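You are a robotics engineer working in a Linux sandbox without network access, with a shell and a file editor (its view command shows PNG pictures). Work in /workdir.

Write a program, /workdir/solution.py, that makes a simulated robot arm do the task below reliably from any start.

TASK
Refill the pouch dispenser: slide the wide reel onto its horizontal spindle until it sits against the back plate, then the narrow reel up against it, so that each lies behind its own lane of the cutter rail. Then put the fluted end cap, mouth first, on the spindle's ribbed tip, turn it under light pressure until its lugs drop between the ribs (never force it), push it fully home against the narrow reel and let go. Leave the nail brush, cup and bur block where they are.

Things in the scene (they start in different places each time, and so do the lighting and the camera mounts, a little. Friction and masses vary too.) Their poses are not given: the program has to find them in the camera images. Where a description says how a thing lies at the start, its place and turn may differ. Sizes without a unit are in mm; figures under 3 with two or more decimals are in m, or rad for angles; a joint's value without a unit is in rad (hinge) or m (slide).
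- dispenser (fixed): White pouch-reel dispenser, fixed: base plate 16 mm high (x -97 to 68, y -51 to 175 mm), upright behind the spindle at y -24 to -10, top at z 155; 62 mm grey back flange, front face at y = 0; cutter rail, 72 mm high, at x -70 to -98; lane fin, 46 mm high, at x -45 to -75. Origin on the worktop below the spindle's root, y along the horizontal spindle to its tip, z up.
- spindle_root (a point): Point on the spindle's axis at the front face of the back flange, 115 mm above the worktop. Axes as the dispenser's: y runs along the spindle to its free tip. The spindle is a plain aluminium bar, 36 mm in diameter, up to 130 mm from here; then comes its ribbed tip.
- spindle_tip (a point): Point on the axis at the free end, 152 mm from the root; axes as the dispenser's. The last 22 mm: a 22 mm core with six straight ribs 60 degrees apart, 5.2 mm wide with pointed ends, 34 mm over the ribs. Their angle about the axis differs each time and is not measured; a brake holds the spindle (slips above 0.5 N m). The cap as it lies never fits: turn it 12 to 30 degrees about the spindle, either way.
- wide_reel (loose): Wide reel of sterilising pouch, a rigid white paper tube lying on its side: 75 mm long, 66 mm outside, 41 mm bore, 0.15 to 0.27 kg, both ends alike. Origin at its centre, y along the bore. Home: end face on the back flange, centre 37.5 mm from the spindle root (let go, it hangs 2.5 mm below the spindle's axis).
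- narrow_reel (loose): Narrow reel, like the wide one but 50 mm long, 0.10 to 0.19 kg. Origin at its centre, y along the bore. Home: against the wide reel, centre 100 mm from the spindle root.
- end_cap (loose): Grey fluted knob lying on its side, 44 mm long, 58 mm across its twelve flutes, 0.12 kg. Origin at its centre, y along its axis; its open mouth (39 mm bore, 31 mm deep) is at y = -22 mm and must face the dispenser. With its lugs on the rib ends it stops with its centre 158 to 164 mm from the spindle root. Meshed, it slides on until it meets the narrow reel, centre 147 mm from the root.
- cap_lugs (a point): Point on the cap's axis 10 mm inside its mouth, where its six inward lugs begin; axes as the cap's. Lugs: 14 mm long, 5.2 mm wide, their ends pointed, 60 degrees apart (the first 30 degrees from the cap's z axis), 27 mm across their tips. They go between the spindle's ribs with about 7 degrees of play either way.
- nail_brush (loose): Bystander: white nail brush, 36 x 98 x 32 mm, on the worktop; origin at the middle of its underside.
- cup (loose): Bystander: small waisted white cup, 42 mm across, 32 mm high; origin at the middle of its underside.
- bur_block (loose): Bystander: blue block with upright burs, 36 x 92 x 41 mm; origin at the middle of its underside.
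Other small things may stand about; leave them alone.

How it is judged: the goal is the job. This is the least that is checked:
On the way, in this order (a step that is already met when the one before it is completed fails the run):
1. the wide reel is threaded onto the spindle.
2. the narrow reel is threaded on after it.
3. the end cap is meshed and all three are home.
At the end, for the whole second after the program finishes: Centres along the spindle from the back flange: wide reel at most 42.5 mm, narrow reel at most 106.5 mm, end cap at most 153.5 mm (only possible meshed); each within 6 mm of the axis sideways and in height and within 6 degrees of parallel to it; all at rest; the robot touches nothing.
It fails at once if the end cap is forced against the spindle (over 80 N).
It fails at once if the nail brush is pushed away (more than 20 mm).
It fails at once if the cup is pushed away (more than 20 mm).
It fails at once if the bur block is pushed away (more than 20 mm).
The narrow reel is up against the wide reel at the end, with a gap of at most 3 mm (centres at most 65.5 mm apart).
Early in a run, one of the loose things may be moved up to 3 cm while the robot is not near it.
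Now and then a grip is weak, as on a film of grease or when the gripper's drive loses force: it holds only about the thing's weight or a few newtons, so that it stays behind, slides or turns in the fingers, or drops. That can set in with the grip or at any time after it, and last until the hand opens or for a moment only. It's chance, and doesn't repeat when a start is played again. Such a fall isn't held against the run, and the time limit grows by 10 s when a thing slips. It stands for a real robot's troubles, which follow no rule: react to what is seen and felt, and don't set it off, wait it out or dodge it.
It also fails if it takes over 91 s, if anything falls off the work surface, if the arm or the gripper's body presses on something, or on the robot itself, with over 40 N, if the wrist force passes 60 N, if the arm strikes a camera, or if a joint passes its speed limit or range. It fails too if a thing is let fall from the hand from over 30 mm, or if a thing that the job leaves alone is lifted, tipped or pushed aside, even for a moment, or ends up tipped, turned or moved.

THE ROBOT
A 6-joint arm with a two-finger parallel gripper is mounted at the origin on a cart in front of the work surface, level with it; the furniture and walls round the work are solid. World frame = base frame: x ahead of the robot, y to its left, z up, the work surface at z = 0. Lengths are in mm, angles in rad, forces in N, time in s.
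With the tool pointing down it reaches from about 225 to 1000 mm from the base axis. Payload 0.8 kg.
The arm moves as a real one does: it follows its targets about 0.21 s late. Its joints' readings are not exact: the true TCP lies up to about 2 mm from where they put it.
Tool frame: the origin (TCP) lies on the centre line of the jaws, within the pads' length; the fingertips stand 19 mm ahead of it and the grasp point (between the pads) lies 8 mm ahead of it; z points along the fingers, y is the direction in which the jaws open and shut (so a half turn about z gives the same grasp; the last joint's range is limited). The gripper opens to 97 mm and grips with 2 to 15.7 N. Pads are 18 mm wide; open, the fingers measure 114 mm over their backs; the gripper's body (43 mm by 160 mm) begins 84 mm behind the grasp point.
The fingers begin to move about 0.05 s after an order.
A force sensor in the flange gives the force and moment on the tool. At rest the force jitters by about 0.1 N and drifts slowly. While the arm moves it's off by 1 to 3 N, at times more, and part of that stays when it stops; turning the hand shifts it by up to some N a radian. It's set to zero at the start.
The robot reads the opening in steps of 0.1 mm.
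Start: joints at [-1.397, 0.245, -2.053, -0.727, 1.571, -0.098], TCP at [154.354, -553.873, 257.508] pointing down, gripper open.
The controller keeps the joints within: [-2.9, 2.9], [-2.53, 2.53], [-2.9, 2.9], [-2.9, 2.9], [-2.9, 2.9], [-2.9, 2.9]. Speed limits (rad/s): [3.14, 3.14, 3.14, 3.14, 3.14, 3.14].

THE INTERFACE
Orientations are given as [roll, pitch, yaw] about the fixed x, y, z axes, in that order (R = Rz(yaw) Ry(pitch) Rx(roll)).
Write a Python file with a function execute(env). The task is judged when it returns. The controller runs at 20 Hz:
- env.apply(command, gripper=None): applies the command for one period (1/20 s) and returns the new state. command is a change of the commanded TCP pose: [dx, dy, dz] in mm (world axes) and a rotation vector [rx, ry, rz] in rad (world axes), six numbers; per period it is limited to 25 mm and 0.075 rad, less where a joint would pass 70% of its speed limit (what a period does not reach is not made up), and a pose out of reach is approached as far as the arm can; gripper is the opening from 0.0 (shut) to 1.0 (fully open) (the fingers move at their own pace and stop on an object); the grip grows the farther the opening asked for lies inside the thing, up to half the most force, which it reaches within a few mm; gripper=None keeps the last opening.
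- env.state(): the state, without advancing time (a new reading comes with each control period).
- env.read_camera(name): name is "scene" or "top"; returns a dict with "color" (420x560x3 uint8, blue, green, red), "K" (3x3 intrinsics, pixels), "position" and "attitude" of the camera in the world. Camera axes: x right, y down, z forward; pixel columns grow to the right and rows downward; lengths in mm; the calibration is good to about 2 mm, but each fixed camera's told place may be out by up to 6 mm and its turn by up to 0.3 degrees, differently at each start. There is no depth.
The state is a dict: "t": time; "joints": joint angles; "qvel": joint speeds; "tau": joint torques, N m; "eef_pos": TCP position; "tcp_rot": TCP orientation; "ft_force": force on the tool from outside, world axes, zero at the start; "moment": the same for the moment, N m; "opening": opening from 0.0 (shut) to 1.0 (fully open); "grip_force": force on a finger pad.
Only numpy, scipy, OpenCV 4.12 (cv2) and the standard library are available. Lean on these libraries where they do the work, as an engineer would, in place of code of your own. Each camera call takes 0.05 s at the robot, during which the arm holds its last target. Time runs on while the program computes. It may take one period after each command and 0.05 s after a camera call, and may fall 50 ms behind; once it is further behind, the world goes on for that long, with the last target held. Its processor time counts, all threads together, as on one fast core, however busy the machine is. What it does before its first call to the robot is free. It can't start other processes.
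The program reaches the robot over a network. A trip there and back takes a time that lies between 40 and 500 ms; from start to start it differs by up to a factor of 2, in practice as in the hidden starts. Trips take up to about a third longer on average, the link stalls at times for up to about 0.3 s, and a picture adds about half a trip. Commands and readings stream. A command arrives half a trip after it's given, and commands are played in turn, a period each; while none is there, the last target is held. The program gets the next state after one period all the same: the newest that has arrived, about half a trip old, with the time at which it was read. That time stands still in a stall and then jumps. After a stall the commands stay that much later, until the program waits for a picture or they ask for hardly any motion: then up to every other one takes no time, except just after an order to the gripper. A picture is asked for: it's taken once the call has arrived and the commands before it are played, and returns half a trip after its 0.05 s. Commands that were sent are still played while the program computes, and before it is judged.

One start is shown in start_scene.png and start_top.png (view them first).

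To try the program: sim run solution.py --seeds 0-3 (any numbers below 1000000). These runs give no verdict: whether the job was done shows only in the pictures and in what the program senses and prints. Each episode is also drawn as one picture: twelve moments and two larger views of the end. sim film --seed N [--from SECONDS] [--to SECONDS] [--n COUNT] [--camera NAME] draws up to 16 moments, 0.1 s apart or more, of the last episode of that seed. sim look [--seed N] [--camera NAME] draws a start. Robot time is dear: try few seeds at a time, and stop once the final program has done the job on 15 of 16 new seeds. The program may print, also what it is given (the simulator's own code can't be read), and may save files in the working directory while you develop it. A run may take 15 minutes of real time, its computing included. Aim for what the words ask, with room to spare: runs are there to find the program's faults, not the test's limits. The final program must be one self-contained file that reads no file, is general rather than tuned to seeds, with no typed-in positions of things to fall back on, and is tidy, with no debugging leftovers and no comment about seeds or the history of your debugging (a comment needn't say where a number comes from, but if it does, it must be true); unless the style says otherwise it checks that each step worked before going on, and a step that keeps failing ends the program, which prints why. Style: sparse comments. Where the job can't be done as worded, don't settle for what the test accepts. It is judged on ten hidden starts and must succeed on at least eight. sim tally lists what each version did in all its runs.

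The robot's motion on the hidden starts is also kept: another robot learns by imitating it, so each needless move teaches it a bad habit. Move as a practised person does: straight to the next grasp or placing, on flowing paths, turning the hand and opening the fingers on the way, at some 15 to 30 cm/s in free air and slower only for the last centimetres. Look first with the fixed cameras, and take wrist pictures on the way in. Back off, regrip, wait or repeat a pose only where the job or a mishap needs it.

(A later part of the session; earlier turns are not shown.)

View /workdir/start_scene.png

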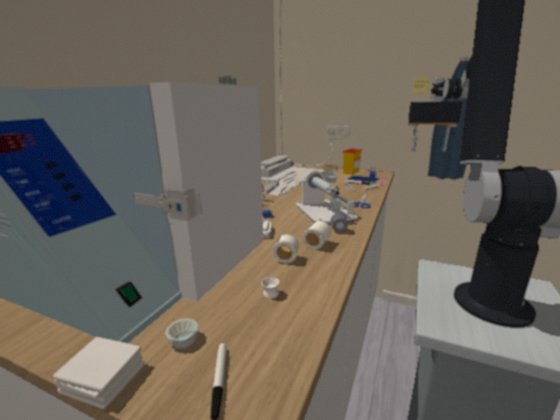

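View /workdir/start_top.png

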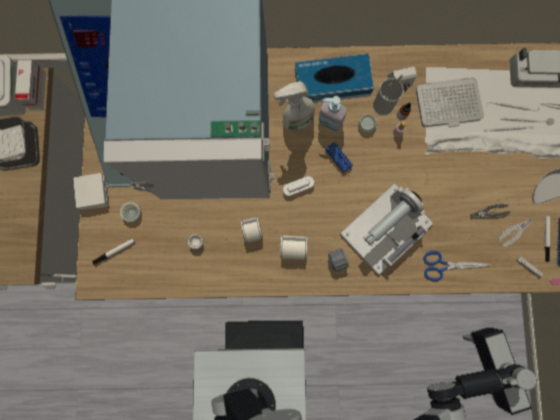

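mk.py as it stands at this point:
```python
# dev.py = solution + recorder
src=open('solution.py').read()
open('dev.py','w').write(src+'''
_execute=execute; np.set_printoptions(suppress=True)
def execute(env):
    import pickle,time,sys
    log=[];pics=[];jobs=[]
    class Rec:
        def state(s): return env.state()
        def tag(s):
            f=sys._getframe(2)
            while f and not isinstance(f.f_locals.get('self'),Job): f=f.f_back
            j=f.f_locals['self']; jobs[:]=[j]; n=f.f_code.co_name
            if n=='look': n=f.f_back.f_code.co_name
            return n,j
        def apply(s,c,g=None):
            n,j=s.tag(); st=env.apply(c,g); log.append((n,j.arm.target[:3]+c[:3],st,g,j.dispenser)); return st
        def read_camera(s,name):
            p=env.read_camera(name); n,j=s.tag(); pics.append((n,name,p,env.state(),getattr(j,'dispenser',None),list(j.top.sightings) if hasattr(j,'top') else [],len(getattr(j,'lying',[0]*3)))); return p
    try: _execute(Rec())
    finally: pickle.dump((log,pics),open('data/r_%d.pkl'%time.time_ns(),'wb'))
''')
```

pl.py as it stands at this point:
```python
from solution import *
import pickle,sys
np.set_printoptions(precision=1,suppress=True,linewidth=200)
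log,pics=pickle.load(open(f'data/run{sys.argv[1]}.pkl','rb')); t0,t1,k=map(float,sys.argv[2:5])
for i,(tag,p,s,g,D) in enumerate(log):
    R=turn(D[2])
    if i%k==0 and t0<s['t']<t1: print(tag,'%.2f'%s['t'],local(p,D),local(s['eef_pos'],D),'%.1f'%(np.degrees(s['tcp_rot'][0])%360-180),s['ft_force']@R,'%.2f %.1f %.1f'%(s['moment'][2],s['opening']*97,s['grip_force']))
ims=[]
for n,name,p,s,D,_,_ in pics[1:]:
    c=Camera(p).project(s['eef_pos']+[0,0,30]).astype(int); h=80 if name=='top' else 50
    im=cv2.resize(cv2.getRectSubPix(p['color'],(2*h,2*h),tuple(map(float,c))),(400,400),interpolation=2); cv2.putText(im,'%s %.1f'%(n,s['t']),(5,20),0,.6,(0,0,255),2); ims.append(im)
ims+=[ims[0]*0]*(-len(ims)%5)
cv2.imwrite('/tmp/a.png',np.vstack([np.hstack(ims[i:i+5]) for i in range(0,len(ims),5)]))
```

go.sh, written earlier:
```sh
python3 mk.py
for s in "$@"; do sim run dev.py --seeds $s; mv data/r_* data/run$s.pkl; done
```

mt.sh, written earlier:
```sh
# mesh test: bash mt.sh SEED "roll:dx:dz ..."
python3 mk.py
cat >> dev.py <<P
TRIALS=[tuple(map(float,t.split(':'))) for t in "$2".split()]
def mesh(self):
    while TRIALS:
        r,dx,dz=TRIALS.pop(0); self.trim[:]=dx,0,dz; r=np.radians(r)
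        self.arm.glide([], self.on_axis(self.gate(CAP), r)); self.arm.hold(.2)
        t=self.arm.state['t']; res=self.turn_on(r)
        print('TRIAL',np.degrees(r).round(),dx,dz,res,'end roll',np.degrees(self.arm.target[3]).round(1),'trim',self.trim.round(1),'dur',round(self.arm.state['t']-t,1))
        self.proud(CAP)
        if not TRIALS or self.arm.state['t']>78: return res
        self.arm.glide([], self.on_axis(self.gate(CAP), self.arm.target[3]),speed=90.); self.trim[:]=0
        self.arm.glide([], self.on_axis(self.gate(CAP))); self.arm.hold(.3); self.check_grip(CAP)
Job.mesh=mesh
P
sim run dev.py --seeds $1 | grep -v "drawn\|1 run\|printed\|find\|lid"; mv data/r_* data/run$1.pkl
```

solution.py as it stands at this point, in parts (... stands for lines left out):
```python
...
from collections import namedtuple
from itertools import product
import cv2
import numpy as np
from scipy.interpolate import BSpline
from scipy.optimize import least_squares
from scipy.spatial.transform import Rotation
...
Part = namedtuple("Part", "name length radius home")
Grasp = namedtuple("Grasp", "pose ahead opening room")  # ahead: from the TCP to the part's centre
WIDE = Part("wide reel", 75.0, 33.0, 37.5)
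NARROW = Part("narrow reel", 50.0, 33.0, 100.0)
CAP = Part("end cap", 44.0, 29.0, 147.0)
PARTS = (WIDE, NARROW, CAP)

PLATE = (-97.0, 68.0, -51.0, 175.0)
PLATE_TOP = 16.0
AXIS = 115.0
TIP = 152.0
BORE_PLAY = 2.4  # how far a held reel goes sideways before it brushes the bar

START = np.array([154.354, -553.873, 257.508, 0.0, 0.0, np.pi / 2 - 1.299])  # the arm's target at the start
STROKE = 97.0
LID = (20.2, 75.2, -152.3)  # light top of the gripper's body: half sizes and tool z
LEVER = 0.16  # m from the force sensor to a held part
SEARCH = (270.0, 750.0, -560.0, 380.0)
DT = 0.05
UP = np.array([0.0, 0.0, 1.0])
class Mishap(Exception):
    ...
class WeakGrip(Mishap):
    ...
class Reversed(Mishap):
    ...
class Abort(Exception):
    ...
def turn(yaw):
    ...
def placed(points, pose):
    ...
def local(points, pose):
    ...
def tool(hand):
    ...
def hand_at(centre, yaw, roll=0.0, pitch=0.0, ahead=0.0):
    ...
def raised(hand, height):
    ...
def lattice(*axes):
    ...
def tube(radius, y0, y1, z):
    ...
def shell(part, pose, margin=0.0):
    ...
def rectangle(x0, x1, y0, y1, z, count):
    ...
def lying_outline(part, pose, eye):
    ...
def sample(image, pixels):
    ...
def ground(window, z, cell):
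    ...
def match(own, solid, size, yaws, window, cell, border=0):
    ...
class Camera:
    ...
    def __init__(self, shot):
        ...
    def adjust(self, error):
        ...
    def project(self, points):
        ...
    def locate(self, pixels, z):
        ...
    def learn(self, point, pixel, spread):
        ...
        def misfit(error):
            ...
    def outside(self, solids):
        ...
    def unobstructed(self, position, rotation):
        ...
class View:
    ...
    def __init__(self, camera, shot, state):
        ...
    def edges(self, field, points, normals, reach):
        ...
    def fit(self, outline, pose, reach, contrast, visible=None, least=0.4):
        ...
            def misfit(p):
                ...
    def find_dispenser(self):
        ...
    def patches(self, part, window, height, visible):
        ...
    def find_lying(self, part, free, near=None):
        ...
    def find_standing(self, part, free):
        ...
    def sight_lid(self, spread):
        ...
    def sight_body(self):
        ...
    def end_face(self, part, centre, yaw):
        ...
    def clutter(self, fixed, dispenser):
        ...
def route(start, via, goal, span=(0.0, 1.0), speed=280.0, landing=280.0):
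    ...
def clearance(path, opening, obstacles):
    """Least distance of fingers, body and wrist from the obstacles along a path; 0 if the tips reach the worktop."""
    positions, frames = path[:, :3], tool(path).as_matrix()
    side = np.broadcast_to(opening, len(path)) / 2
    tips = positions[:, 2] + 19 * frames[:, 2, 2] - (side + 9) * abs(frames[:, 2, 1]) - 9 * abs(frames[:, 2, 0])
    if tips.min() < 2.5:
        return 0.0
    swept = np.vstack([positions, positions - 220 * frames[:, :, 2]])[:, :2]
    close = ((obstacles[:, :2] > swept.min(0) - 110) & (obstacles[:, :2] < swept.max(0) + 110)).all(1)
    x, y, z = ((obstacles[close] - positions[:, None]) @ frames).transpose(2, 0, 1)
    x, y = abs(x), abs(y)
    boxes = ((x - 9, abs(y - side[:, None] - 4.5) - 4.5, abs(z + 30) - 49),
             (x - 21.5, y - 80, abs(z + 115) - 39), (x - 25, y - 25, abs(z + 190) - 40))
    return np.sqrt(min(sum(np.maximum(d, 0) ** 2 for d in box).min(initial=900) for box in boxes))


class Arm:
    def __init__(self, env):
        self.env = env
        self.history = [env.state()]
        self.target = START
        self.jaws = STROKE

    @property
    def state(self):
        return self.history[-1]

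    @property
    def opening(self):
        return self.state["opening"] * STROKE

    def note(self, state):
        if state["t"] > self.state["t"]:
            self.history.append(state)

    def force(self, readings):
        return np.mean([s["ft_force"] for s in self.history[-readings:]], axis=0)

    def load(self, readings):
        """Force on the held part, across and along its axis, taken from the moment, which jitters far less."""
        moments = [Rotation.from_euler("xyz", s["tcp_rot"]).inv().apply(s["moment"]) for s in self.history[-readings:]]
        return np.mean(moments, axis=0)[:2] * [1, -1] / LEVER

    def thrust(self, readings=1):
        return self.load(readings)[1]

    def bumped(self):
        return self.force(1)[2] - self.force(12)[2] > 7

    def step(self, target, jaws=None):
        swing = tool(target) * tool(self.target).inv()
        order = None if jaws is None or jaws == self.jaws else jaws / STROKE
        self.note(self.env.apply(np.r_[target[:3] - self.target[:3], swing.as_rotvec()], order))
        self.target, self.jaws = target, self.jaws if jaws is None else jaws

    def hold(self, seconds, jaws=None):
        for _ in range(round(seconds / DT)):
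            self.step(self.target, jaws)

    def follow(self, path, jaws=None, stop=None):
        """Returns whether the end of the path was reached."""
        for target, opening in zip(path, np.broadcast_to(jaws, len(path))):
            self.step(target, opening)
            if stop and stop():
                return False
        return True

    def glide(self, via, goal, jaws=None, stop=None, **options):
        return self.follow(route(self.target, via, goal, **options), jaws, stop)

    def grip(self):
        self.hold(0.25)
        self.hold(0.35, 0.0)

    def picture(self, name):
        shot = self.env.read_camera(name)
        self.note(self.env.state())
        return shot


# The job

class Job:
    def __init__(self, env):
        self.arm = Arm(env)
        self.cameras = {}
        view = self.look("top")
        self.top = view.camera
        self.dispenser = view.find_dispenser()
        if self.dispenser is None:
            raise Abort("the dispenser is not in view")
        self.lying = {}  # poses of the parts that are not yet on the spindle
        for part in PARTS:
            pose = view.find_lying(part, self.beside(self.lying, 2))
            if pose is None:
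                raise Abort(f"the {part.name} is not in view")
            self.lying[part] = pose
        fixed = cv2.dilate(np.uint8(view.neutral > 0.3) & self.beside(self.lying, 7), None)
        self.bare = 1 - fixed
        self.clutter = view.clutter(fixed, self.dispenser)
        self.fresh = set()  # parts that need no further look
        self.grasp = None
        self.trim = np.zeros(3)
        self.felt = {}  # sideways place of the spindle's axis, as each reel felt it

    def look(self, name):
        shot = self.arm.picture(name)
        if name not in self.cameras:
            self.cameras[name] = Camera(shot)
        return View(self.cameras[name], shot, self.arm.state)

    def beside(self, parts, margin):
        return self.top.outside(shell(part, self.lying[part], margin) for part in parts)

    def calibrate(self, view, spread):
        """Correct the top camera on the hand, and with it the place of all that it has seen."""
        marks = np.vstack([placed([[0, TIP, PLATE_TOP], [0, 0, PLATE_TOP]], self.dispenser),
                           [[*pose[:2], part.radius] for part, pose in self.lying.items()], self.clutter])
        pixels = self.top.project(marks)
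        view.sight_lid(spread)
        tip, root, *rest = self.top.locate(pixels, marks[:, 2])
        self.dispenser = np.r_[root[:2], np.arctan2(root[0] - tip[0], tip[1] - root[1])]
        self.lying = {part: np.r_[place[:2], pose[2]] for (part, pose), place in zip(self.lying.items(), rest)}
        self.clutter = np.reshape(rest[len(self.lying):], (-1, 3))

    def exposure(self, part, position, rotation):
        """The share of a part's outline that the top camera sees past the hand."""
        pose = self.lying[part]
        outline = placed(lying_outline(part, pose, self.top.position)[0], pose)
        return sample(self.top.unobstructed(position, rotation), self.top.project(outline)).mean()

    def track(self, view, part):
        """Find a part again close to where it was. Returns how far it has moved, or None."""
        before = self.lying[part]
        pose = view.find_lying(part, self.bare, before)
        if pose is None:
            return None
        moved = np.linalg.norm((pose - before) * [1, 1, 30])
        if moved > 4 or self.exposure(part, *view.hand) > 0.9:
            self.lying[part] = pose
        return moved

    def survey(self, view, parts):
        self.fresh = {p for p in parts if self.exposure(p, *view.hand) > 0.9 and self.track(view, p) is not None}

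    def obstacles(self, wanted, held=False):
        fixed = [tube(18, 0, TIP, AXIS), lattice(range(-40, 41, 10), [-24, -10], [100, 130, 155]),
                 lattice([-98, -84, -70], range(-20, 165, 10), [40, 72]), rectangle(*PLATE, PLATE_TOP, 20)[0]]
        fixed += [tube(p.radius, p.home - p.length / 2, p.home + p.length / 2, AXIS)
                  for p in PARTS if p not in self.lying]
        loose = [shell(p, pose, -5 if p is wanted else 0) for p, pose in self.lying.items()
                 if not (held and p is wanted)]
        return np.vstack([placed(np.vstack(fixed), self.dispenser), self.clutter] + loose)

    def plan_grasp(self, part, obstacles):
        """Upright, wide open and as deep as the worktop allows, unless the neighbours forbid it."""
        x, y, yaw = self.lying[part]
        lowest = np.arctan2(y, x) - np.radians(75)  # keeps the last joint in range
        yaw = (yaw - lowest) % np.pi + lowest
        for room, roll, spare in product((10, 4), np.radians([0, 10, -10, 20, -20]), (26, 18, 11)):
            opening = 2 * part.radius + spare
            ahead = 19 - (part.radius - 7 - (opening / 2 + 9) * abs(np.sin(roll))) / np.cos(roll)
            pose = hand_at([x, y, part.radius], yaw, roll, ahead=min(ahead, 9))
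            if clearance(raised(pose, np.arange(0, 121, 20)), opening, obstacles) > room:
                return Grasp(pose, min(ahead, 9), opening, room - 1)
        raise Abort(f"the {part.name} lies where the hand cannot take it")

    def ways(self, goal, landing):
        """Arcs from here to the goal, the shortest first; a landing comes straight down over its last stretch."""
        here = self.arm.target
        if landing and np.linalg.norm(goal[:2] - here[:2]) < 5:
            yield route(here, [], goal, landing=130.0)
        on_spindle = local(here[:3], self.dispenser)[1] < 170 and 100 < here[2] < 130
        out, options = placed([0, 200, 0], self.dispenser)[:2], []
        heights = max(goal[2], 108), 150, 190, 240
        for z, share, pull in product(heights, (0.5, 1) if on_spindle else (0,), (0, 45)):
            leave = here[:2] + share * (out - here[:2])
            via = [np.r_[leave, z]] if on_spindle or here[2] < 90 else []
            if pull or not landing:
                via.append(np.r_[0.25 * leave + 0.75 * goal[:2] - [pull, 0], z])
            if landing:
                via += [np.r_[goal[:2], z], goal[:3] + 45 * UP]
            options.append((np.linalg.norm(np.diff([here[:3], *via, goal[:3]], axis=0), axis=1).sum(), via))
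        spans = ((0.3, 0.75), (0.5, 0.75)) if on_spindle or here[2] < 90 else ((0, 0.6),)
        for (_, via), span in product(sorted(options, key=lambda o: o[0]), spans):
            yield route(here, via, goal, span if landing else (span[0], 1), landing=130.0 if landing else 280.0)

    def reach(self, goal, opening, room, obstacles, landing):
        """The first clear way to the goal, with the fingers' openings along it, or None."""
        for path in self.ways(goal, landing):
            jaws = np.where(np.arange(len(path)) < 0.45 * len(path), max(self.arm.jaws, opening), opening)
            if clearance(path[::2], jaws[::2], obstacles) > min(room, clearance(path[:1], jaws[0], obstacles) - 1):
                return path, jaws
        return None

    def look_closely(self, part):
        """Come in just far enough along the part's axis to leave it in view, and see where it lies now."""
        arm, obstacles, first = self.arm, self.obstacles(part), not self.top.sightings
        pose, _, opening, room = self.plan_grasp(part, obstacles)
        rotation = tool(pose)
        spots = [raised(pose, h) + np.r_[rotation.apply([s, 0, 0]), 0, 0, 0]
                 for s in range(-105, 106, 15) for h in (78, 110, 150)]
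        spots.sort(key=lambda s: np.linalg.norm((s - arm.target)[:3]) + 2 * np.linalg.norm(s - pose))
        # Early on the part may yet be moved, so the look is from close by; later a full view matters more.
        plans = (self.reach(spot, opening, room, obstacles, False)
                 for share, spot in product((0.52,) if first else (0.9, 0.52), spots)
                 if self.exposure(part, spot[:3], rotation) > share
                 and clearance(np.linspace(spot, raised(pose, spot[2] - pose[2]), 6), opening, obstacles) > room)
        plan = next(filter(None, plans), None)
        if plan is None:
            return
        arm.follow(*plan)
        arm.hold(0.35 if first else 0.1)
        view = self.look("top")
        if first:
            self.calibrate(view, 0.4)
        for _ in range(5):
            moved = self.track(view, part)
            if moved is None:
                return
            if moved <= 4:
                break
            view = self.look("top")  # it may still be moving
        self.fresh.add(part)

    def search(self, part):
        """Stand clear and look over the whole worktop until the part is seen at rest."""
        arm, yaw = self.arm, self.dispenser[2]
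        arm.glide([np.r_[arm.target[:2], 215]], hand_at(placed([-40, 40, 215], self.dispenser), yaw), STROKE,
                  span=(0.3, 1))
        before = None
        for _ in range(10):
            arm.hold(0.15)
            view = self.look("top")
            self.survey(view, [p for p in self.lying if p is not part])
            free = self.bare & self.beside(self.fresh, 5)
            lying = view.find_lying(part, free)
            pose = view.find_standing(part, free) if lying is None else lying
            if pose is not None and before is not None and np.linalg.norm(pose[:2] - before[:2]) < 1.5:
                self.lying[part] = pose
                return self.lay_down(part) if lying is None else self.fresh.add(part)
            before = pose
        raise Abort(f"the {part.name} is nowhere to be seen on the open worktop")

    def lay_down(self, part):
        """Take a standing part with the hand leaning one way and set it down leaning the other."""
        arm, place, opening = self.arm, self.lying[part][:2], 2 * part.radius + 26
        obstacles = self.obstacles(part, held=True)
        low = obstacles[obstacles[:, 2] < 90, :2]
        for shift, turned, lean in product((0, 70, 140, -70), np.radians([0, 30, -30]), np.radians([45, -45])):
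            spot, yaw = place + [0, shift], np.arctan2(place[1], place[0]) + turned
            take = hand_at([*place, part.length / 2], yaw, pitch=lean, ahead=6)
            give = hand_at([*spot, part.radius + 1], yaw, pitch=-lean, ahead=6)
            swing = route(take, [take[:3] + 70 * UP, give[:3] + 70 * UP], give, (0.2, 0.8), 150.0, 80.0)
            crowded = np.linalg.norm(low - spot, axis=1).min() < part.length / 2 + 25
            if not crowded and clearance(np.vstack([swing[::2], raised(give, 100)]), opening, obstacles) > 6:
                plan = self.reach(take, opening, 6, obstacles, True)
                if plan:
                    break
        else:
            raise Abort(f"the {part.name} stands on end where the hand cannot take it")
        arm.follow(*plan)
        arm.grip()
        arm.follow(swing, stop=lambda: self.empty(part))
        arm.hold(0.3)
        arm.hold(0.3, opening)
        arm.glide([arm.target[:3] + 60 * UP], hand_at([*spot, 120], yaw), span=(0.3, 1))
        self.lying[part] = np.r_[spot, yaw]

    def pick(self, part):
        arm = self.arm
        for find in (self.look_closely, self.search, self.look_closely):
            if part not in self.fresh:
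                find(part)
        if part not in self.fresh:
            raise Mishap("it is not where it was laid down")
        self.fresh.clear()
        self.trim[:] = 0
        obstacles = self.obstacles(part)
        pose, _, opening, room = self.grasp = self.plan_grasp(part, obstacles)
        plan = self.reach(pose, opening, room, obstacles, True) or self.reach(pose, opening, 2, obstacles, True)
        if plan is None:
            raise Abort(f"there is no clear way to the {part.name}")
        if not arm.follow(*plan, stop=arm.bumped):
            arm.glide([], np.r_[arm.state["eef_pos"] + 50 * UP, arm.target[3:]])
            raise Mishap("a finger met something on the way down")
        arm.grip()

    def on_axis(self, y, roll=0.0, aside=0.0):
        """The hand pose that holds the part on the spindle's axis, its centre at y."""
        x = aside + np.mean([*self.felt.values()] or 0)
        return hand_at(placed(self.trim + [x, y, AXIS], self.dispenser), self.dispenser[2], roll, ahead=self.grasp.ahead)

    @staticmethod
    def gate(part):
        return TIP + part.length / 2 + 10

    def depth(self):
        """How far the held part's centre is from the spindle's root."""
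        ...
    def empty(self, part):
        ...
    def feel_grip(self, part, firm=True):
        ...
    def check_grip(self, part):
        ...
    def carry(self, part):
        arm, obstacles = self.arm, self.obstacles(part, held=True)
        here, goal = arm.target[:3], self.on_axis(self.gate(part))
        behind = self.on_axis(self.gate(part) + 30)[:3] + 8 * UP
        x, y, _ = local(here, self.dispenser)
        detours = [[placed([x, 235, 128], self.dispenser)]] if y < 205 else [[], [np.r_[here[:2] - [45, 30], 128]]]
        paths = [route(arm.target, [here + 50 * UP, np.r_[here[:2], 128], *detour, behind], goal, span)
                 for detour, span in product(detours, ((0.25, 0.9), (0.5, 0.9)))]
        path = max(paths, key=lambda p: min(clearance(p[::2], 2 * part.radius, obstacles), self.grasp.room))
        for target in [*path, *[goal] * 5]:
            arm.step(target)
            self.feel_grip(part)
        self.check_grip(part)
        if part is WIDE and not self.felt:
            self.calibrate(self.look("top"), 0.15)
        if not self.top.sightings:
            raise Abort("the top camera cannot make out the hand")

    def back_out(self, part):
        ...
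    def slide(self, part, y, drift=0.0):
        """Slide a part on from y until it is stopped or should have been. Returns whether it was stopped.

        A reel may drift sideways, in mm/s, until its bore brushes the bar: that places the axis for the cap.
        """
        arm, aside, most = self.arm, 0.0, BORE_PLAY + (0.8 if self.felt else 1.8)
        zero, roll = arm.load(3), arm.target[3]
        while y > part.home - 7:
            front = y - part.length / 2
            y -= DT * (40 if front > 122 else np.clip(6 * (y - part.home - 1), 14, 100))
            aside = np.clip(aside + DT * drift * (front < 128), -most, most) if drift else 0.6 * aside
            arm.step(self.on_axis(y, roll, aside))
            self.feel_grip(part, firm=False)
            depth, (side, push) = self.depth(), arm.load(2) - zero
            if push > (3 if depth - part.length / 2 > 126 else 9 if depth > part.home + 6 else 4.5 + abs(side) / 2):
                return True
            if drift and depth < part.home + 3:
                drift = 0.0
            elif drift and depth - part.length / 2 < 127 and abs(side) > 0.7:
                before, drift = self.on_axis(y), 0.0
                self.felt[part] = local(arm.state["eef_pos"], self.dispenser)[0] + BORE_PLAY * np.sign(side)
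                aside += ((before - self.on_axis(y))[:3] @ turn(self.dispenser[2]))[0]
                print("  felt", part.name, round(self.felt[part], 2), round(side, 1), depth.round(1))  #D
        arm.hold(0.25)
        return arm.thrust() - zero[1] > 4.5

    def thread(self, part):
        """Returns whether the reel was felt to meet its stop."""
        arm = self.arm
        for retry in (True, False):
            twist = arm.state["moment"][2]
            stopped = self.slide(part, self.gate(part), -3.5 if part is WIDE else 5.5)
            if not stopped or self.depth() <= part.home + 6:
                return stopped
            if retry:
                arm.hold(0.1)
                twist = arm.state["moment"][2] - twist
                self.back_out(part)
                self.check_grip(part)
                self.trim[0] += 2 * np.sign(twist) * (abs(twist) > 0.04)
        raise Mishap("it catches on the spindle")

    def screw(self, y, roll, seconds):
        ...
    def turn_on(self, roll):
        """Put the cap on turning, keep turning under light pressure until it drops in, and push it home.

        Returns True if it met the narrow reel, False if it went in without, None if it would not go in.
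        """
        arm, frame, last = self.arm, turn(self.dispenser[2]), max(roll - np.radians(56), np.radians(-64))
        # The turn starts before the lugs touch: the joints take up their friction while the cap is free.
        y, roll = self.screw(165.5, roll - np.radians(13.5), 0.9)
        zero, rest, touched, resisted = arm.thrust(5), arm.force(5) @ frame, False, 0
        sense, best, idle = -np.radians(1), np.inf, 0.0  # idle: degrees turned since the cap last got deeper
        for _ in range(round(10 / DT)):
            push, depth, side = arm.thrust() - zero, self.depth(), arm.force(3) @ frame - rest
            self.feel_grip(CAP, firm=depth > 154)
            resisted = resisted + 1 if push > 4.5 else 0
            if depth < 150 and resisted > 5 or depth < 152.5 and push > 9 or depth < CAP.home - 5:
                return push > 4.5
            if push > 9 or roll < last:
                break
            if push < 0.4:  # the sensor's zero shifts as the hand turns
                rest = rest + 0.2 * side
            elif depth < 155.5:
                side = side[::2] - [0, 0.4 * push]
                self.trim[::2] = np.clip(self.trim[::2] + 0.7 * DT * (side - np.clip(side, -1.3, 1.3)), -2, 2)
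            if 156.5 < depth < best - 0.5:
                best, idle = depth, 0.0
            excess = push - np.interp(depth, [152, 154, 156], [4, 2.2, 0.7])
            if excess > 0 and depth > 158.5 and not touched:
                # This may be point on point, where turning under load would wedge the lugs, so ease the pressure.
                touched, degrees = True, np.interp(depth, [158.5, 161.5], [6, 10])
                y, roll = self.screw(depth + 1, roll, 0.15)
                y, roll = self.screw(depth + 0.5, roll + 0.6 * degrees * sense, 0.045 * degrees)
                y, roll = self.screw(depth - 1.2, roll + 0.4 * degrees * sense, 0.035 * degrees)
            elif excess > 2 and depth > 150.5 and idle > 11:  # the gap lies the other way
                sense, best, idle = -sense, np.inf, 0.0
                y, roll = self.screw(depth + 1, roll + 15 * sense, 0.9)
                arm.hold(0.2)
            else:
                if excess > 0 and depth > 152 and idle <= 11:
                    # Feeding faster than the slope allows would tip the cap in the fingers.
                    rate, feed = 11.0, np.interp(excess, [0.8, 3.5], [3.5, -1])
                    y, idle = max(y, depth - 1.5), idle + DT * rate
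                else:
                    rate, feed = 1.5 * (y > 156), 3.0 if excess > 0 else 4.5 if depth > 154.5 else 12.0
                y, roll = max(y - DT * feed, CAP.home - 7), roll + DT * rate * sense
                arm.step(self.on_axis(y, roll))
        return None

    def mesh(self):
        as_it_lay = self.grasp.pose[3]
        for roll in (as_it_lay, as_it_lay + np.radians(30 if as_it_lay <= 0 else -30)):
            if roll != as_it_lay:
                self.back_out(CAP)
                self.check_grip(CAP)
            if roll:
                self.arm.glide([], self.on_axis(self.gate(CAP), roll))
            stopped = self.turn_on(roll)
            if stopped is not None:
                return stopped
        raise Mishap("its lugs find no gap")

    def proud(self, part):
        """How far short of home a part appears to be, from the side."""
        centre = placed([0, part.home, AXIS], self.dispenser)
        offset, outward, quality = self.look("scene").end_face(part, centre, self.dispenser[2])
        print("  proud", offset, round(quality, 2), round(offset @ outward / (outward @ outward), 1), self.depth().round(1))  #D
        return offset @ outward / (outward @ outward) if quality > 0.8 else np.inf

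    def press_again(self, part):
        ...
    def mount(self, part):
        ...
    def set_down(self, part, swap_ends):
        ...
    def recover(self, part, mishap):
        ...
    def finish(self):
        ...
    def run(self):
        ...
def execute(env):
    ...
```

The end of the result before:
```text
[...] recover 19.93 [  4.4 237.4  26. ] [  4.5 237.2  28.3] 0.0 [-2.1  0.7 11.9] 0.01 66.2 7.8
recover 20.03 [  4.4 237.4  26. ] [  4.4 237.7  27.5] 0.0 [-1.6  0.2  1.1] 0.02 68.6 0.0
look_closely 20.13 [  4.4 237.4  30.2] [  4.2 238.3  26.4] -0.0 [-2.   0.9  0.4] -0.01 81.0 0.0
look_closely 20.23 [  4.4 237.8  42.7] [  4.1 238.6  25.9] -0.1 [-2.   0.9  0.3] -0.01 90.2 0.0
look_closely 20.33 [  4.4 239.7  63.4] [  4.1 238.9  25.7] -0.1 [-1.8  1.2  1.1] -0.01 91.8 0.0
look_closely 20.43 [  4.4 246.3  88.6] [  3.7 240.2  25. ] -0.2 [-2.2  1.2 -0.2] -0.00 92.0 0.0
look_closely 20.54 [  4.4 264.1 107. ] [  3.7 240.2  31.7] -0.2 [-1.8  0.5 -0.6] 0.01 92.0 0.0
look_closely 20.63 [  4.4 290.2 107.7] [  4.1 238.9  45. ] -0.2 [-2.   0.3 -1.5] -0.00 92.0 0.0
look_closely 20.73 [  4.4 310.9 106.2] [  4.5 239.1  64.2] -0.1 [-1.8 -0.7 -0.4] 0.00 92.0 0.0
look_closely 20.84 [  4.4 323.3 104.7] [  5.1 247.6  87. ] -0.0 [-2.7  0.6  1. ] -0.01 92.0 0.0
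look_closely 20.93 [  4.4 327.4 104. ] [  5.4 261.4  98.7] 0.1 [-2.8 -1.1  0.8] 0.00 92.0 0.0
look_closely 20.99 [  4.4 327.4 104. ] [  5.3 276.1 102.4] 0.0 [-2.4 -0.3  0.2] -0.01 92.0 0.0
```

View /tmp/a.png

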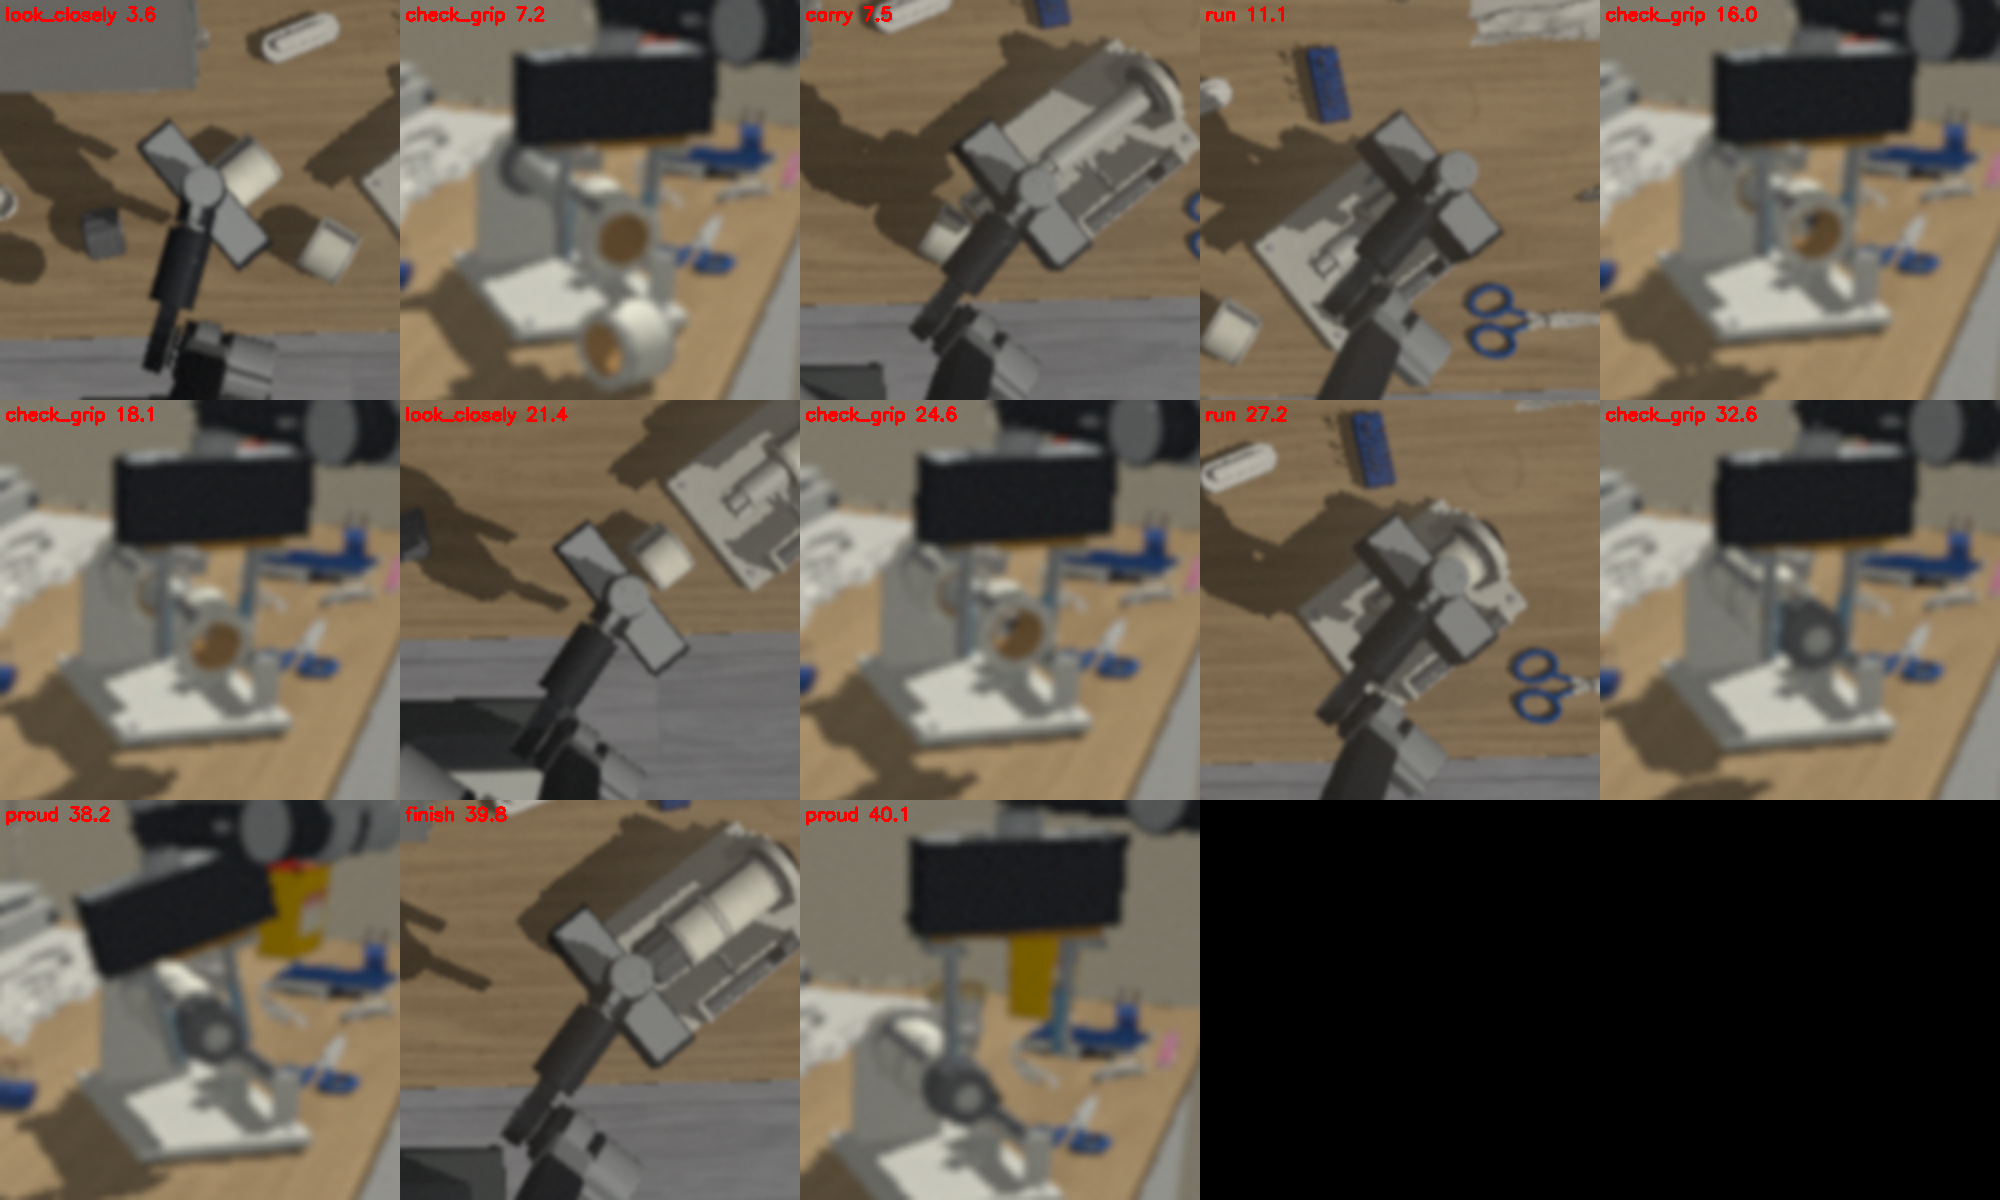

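```bash
cd /workdir && cat /tmp/h.py - <<'E' | python3 -
rep('''        self.felt = {}  # sideways place of the spindle's axis, as each reel felt it
''','''        self.axis_x, self.axis_felt = SIGHT_BIAS, False
''')
rep("BORE_PLAY = 2.4  # how far a held reel goes sideways before it brushes the bar\n","BORE_PLAY = 2.4  # how far a held reel goes sideways before it brushes the bar\nSIGHT_BIAS = 1.1  # the spindle tends to be felt this far to the side of where it is seen\n")
between("    def on_axis","    @staticmethod",'''    def on_axis(self, y, roll=0.0, aside=0.0):
        """The hand pose that holds the part on the spindle's axis, its centre at y."""
        centre = placed(self.trim + [self.axis_x + aside, y, AXIS], self.dispenser)
        return hand_at(centre, self.dispenser[2], roll, ahead=self.grasp.ahead)

''')
rep("if part is WIDE and not self.felt:","if part is WIDE and not self.axis_felt:")
rep("        arm, aside, most = self.arm, 0.0, BORE_PLAY + (0.8 if self.felt else 1.8)\n","        arm, aside = self.arm, 0.0\n")
rep("(front < 128), -most, most)","(front < 128), -4.5, 4.5)")
between("            if drift and depth < part.home + 3:","                print(\"  felt\"",'''            if drift and depth < part.home + 3:
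                drift = 0.0
            elif drift and depth - part.length / 2 < 127 and abs(side) > 0.7:
                x = local(arm.state["eef_pos"], self.dispenser)[0] + BORE_PLAY * np.sign(side)
                aside, drift = aside + self.axis_x - x, 0.0
                self.axis_x, self.axis_felt, self.trim[0] = x, True, 0.0
''')
rep("round(self.felt[part], 2)","round(x, 2)")
rep("stopped = self.slide(part, self.gate(part), -3.5 if part is WIDE else 5.5)","stopped = self.slide(part, self.gate(part), 0.0 if self.axis_felt else -3.5 if part is WIDE else 5.0)")
E
cat > rt.sh <<'E'
# recovery tests: bash rt.sh SEED MODE...
python3 mk.py
cat >> dev.py <<P
MODES="${@:2}".split()
_carry=Job.carry
def carry(self,part):
    arm=self.arm; g=arm.target.copy()
    key={WIDE:'W',NARROW:'N',CAP:'C'}[part]
    if 'stand'+key in MODES:
        MODES.remove('stand'+key)
        # put it on end: regrasp leaning, tip over
        arm.hold(.3,2*part.radius+26); p=self.lying[part]; yaw=np.arctan2(p[1],p[0])
        arm.glide([],hand_at([*p[:2],part.radius],g[5],pitch=-.785,ahead=6)); arm.grip()
        sp=[p[0],p[1]]
        arm.glide([g[:3]+70*UP]*2,hand_at([*sp,part.length/2+1],yaw,pitch=.785,ahead=6),span=(.2,.8),speed=150.,landing=70.); arm.hold(.4); arm.hold(.3,2*part.radius+26)
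        arm.glide([],raised(arm.target,80)); arm.glide([],hand_at([*sp,130],yaw)); print('STOOD',arm.state['t']); raise Mishap('test')
    if 'drop'+key in MODES:
        MODES.remove('drop'+key)
        arm.glide([],g+[0,15,22,0,0,0]); arm.hold(.2,2*part.radius+8); arm.glide([],raised(arm.target,60)); arm.hold(.3,0.); print('DROPPED',arm.state['t'])
    if 'rev'+key in MODES:
        MODES.remove('rev'+key)
        arm.glide([],raised(g,20)); t=g.copy(); t[5]+=np.pi if g[5]<0.3 else -np.pi
        arm.glide([],raised(t,20)); arm.glide([],t); arm.hold(.3); arm.hold(.3,84); print('REVERSED',arm.state['t']); raise Mishap('test')
    _carry(self,part)
Job.carry=carry
P
sim run dev.py --seeds $1 | grep -v "drawn\|1 run\|printed\|lid"; mv data/r_* data/run$1.pkl
E
bash rt.sh 22 standN dropC; sim film --seed 22 --from 12 --to 34 --n 16 --camera scene
```

```text
seed 22: ran (60.33 s, 0.47 s of it while the program computed)
  peaks (forces smoothed over 0.04 s; joint_speed as a share of its limit): {'wrist_N': 13.02, 'joint_speed': 0.5}
      find wide reel [ 444.93 -131.9     0.58] 0.91
      find narrow reel [468.6   89.21  -0.3 ] 0.9
      find end cap [ 408.9  -243.93    0.16] 0.82
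      find wide reel [ 447.68 -131.27    0.56] 0.97
      grip 0.0 1.0 -0.0 -1.0 0.98 7.0
      felt wide reel -0.05 0.8 59.1
      find narrow reel [470.71  90.35  -0.31] 0.91
      find end cap [ 410.9  -243.18    0.16] 0.83
    STOOD 20.85
    Trying the narrow reel again: test.
      find narrow reel [471.5   81.97  -0.  ] 0.45
      find end cap [ 410.9  -243.09    0.16] 0.83
      find narrow reel [475.49  88.68   0.78] 0.62
      stand narrow reel [471.  91.   0.] 0.89
      find end cap [ 410.99 -243.06    0.16] 0.82
      find narrow reel [474.11  89.68   0.75] 0.63
      stand narrow reel [471.  91.   0.] 0.89
      find narrow reel [472.29  90.45   0.2 ] 0.91
      grip -1.0 1.0 1.4 -1.5 0.98 38.5
      find end cap [ 410.95 -242.96    0.15] 0.83
    DROPPED 44.7167
      find end cap [ 411.16 -231.08    0.18] 0.83
      grip -1.0 -1.0 1.4 0.5 0.98 50.1
      proud [-1. -1.] 0.98 2.4 142.5
      proud [-1. -1.] 0.98 2.4 239.5
    Done: both reels and the end cap are home.
picture: /workdir/pics/part_2_22.png
```

View /workdir/pics/part_2_22.png

```bash
cd /workdir && bash rt.sh 21 revC standW | grep -v "find"; python3 pl.py 21 0 0 1
```

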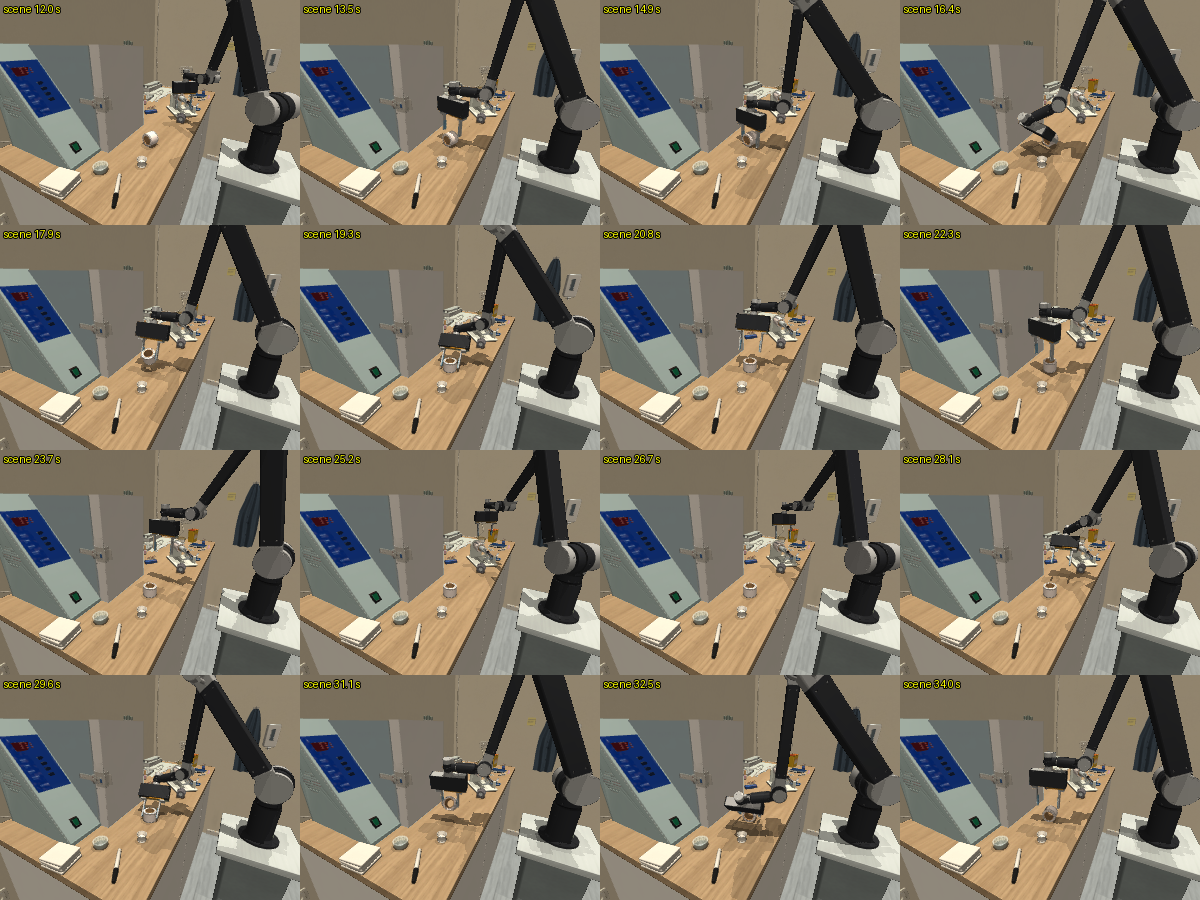

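```text
seed 21: stopped at 9.14 s: the arm or the gripper's body pressed on something with over 40 N (gripper body/arm wrist3 on spindle_c3) (9.14 s, 0.28 s of it while the program computed)
  peaks (forces smoothed over 0.04 s; joint_speed as a share of its limit): {'wrist_N': 43.25, 'joint_speed': 0.35}
```

```bash
cd /workdir && bash rt.sh 23 revC | grep -v "find"; python3 pl.py 23 0 0 1; cp /tmp/a.png /tmp/c.png; bash mt.sh 21 "0:0:0 -10:0:0 -13:0:0 30:0:0 26:0:1 -7:0:-1"; python3 tm.py 21
```

View /tmp/a.png

```text
seed 23: ran (59.97 s, 0.3 s of it while the program computed)
  peaks (forces smoothed over 0.04 s; joint_speed as a share of its limit): {'wrist_N': 13.61, 'joint_speed': 0.55}
      grip 0.0 -1.0 -0.0 1.0 0.98 6.1
      felt wide reel 0.7 1.2 80.1
      grip 1.0 -5.0 -1.5 5.5 0.98 15.4
    Trying the narrow reel again: it has shifted in the fingers.
      grip 0.0 -2.0 -0.0 2.0 0.98 21.9
    REVERSED 31.375
    Trying the end cap again: test.
      grip -16.0 -11.0 23.8 2.8 0.37 38.4
    Trying the end cap again: its closed end is not to the rear.
      grip 0.0 -1.0 -0.0 1.0 0.99 49.0
      proud [ 1. -2.] 0.99 2.9 143.8
      proud [ 4. -3.] 0.93 0.9 240.1
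    Done: both reels and the end cap are home.
seed 21: ran (100.57 s, 0.35 s of it while the program computed)
  peaks (forces smoothed over 0.04 s; joint_speed as a share of its limit): {'wrist_N': 14.3, 'joint_speed': 0.42}
      grip 0.0 1.0 -0.0 -1.0 0.99 6.5
      felt wide reel 0.75 0.8 79.3
      grip 0.0 -1.0 -0.0 1.0 0.98 15.1
      grip 1.0 1.0 -1.3 -0.5 0.98 23.5
    TRIAL 0.0 0.0 0.0 True end roll -16.7 trim [0. 0. 0.] dur 5.0
      proud [1. 1.] 0.98 -3.5 144.0
      grip 0.0 1.0 -0.0 -1.0 0.98 31.2
    TRIAL -10.0 0.0 0.0 True end roll -26.7 trim [-0.  0.  0.] dur 5.1
      proud [1. 1.] 0.99 -3.5 143.3
      grip 0.0 0.0 -0.0 0.0 0.99 39.5
    TRIAL -13.0 0.0 0.0 True end roll -39.6 trim [ 1.5  0.  -0.4] dur 6.1
      proud [-2. -3.] 0.98 9.3 149.6
      grip -1.0 -3.0 1.3 2.5 0.96 48.9
    TRIAL 30.0 0.0 0.0 None end roll 16.5 trim [-1.6  0.  -0.2] dur 7.6
      proud [-2. -1.] 0.98 4.6 154.4
      grip -2.0 -5.0 2.7 4.0 0.98 59.9
    Trying the end cap again: it has shifted in the fingers.
      grip 0.0 2.0 -0.0 -2.0 0.99 66.9
    TRIAL 26.0 0.0 1.0 True end roll -16.3 trim [0. 0. 1.] dur 7.3
      proud [1. 0.] 0.99 -1.1 142.2
      grip 0.0 -2.0 -0.0 2.0 0.99 77.5
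    TRIAL -7.0 0.0 -1.0 True end roll -25.4 trim [ 0.4  0.  -0.9] dur 5.1
      proud [-1. -3.] 0.96 8.2 145.9
      proud [-1. -3.] 0.97 8.2 145.8
    Trying the end cap again: it stayed behind as the hand went on.
      grip 0.0 2.0 -0.0 -2.0 0.98 92.1
      proud [1. 0.] 0.99 -1.1 145.0
      proud [1. 0.] 0.99 -1.1 239.9
    Done: both reels and the end cap are home.
L 0.16929068220113055
```

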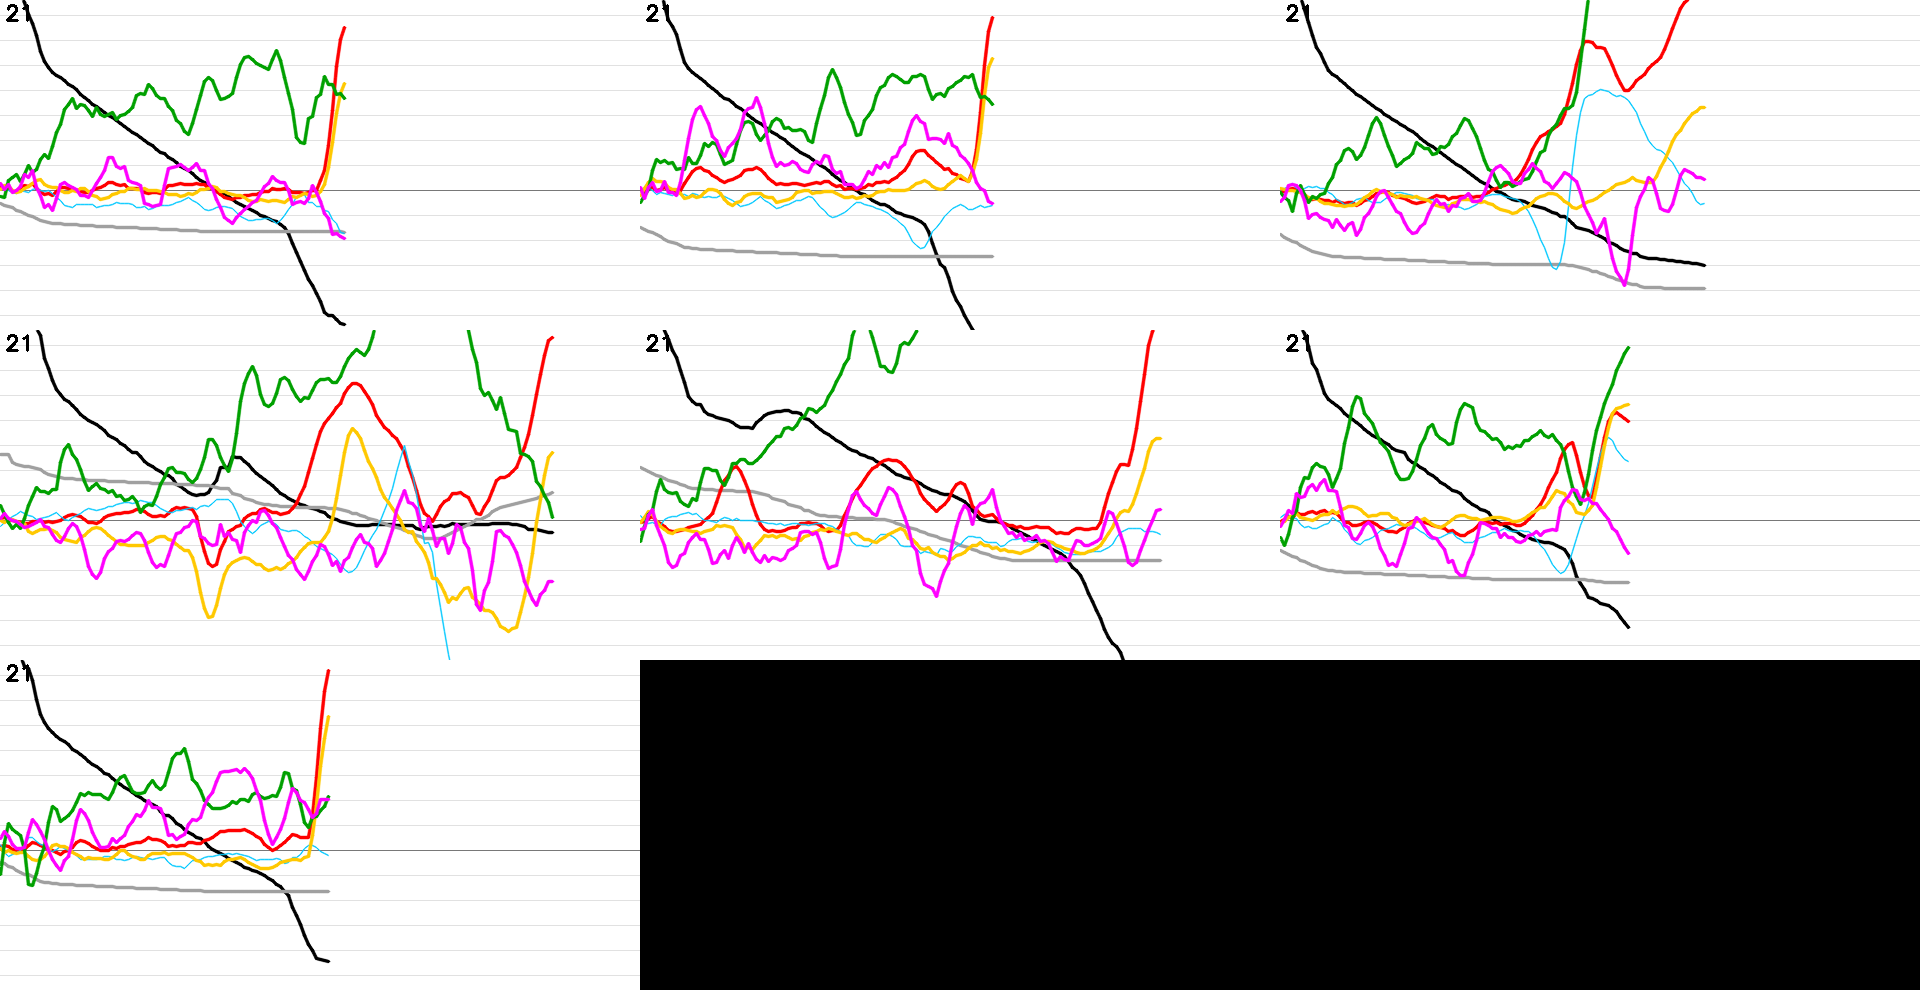

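```bash
cd /workdir && cat /tmp/h.py - <<'E' | python3 -
rep("np.radians(13.5), 0.9)","np.radians(12.5), 0.9)")
rep("np.interp(depth, [152, 154, 156], [4, 2.2, 0.7])","np.interp(depth, [154.5, 157], [3.8, 0.7])")
rep("elif excess > 2 and depth > 150.5 and idle > 11:","elif excess > 1.5 and depth > 153 and idle > 11:")
rep("if excess > 0 and depth > 152 and idle <= 11:","if excess > 0 and depth > 153 and idle <= 11:")
between("    def mesh","    def proud",'''    def mesh(self):
        as_it_lay = self.grasp.pose[3]
        for retry in (False, True):
            if retry:
                self.back_out(CAP)
                self.check_grip(CAP)
            roll = as_it_lay + self.misses % 2 * np.radians(30 if as_it_lay <= 0 else -30)
            if roll:
                self.arm.glide([], self.on_axis(self.gate(CAP), roll))
            stopped = self.turn_on(roll)
            if stopped is not None:
                return stopped
            self.misses += 1
        raise Mishap("its lugs find no gap")

''')
rep('''        self.axis_x, self.axis_felt = SIGHT_BIAS, False
''','''        self.axis_x, self.axis_felt = SIGHT_BIAS, False
        self.misses = 0  # after a miss the cap's turn starts half a rib pitch away
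''')
E
cp solution.py v5d.py; bash go.sh 14 4 12 | grep -v "find\|lid"; python3 tm.py 14 4 12
```

View /tmp/a.png

```text
seed 14: ran (37.36 s, 0.28 s of it while the program computed)
  peaks (forces smoothed over 0.04 s; joint_speed as a share of its limit): {'wrist_N': 13.76, 'joint_speed': 0.42}
      grip 1.0 0.0 -1.3 0.5 0.98 6.7
      felt wide reel 0.66 0.9 80.1
      grip 0.0 -1.0 -0.0 1.0 0.99 16.1
      grip -1.0 -1.0 1.3 0.5 0.98 24.9
      proud [-1. -1.] 0.98 2.1 143.6
      proud [ 0. -2.] 0.98 1.6 239.9
    Done: both reels and the end cap are home.
seed 4: ran (32.64 s, 0.28 s of it while the program computed)
  peaks (forces smoothed over 0.04 s; joint_speed as a share of its limit): {'wrist_N': 14.27, 'joint_speed': 0.51}
      grip 0.0 0.0 -0.0 0.0 0.99 7.5
      felt wide reel 2.39 0.8 130.5
      grip -1.0 -1.0 1.5 0.4 0.99 15.1
      grip -1.0 -1.0 1.5 0.4 0.99 22.0
      proud [ 1. -1.] 0.99 0.6 146.1
      proud [ 1. -1.] 0.98 0.6 240.1
    Done: both reels and the end cap are home.
seed 12: ran (32.7 s, 0.3 s of it while the program computed)
  peaks (forces smoothed over 0.04 s; joint_speed as a share of its limit): {'wrist_N': 14.69, 'joint_speed': 0.43}
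      grip 1.0 0.0 -1.5 0.6 0.97 7.7
      felt wide reel 1.51 0.7 105.8
      grip 0.0 -1.0 -0.0 1.0 0.97 15.0
      grip 0.0 0.0 -0.0 0.0 0.99 21.8
      proud [2. 1.] 0.98 -4.7 145.0
      proud [1. 0.] 0.98 -1.3 240.1
    Done: both reels and the end cap are home.
L 0.17056001044652372
```

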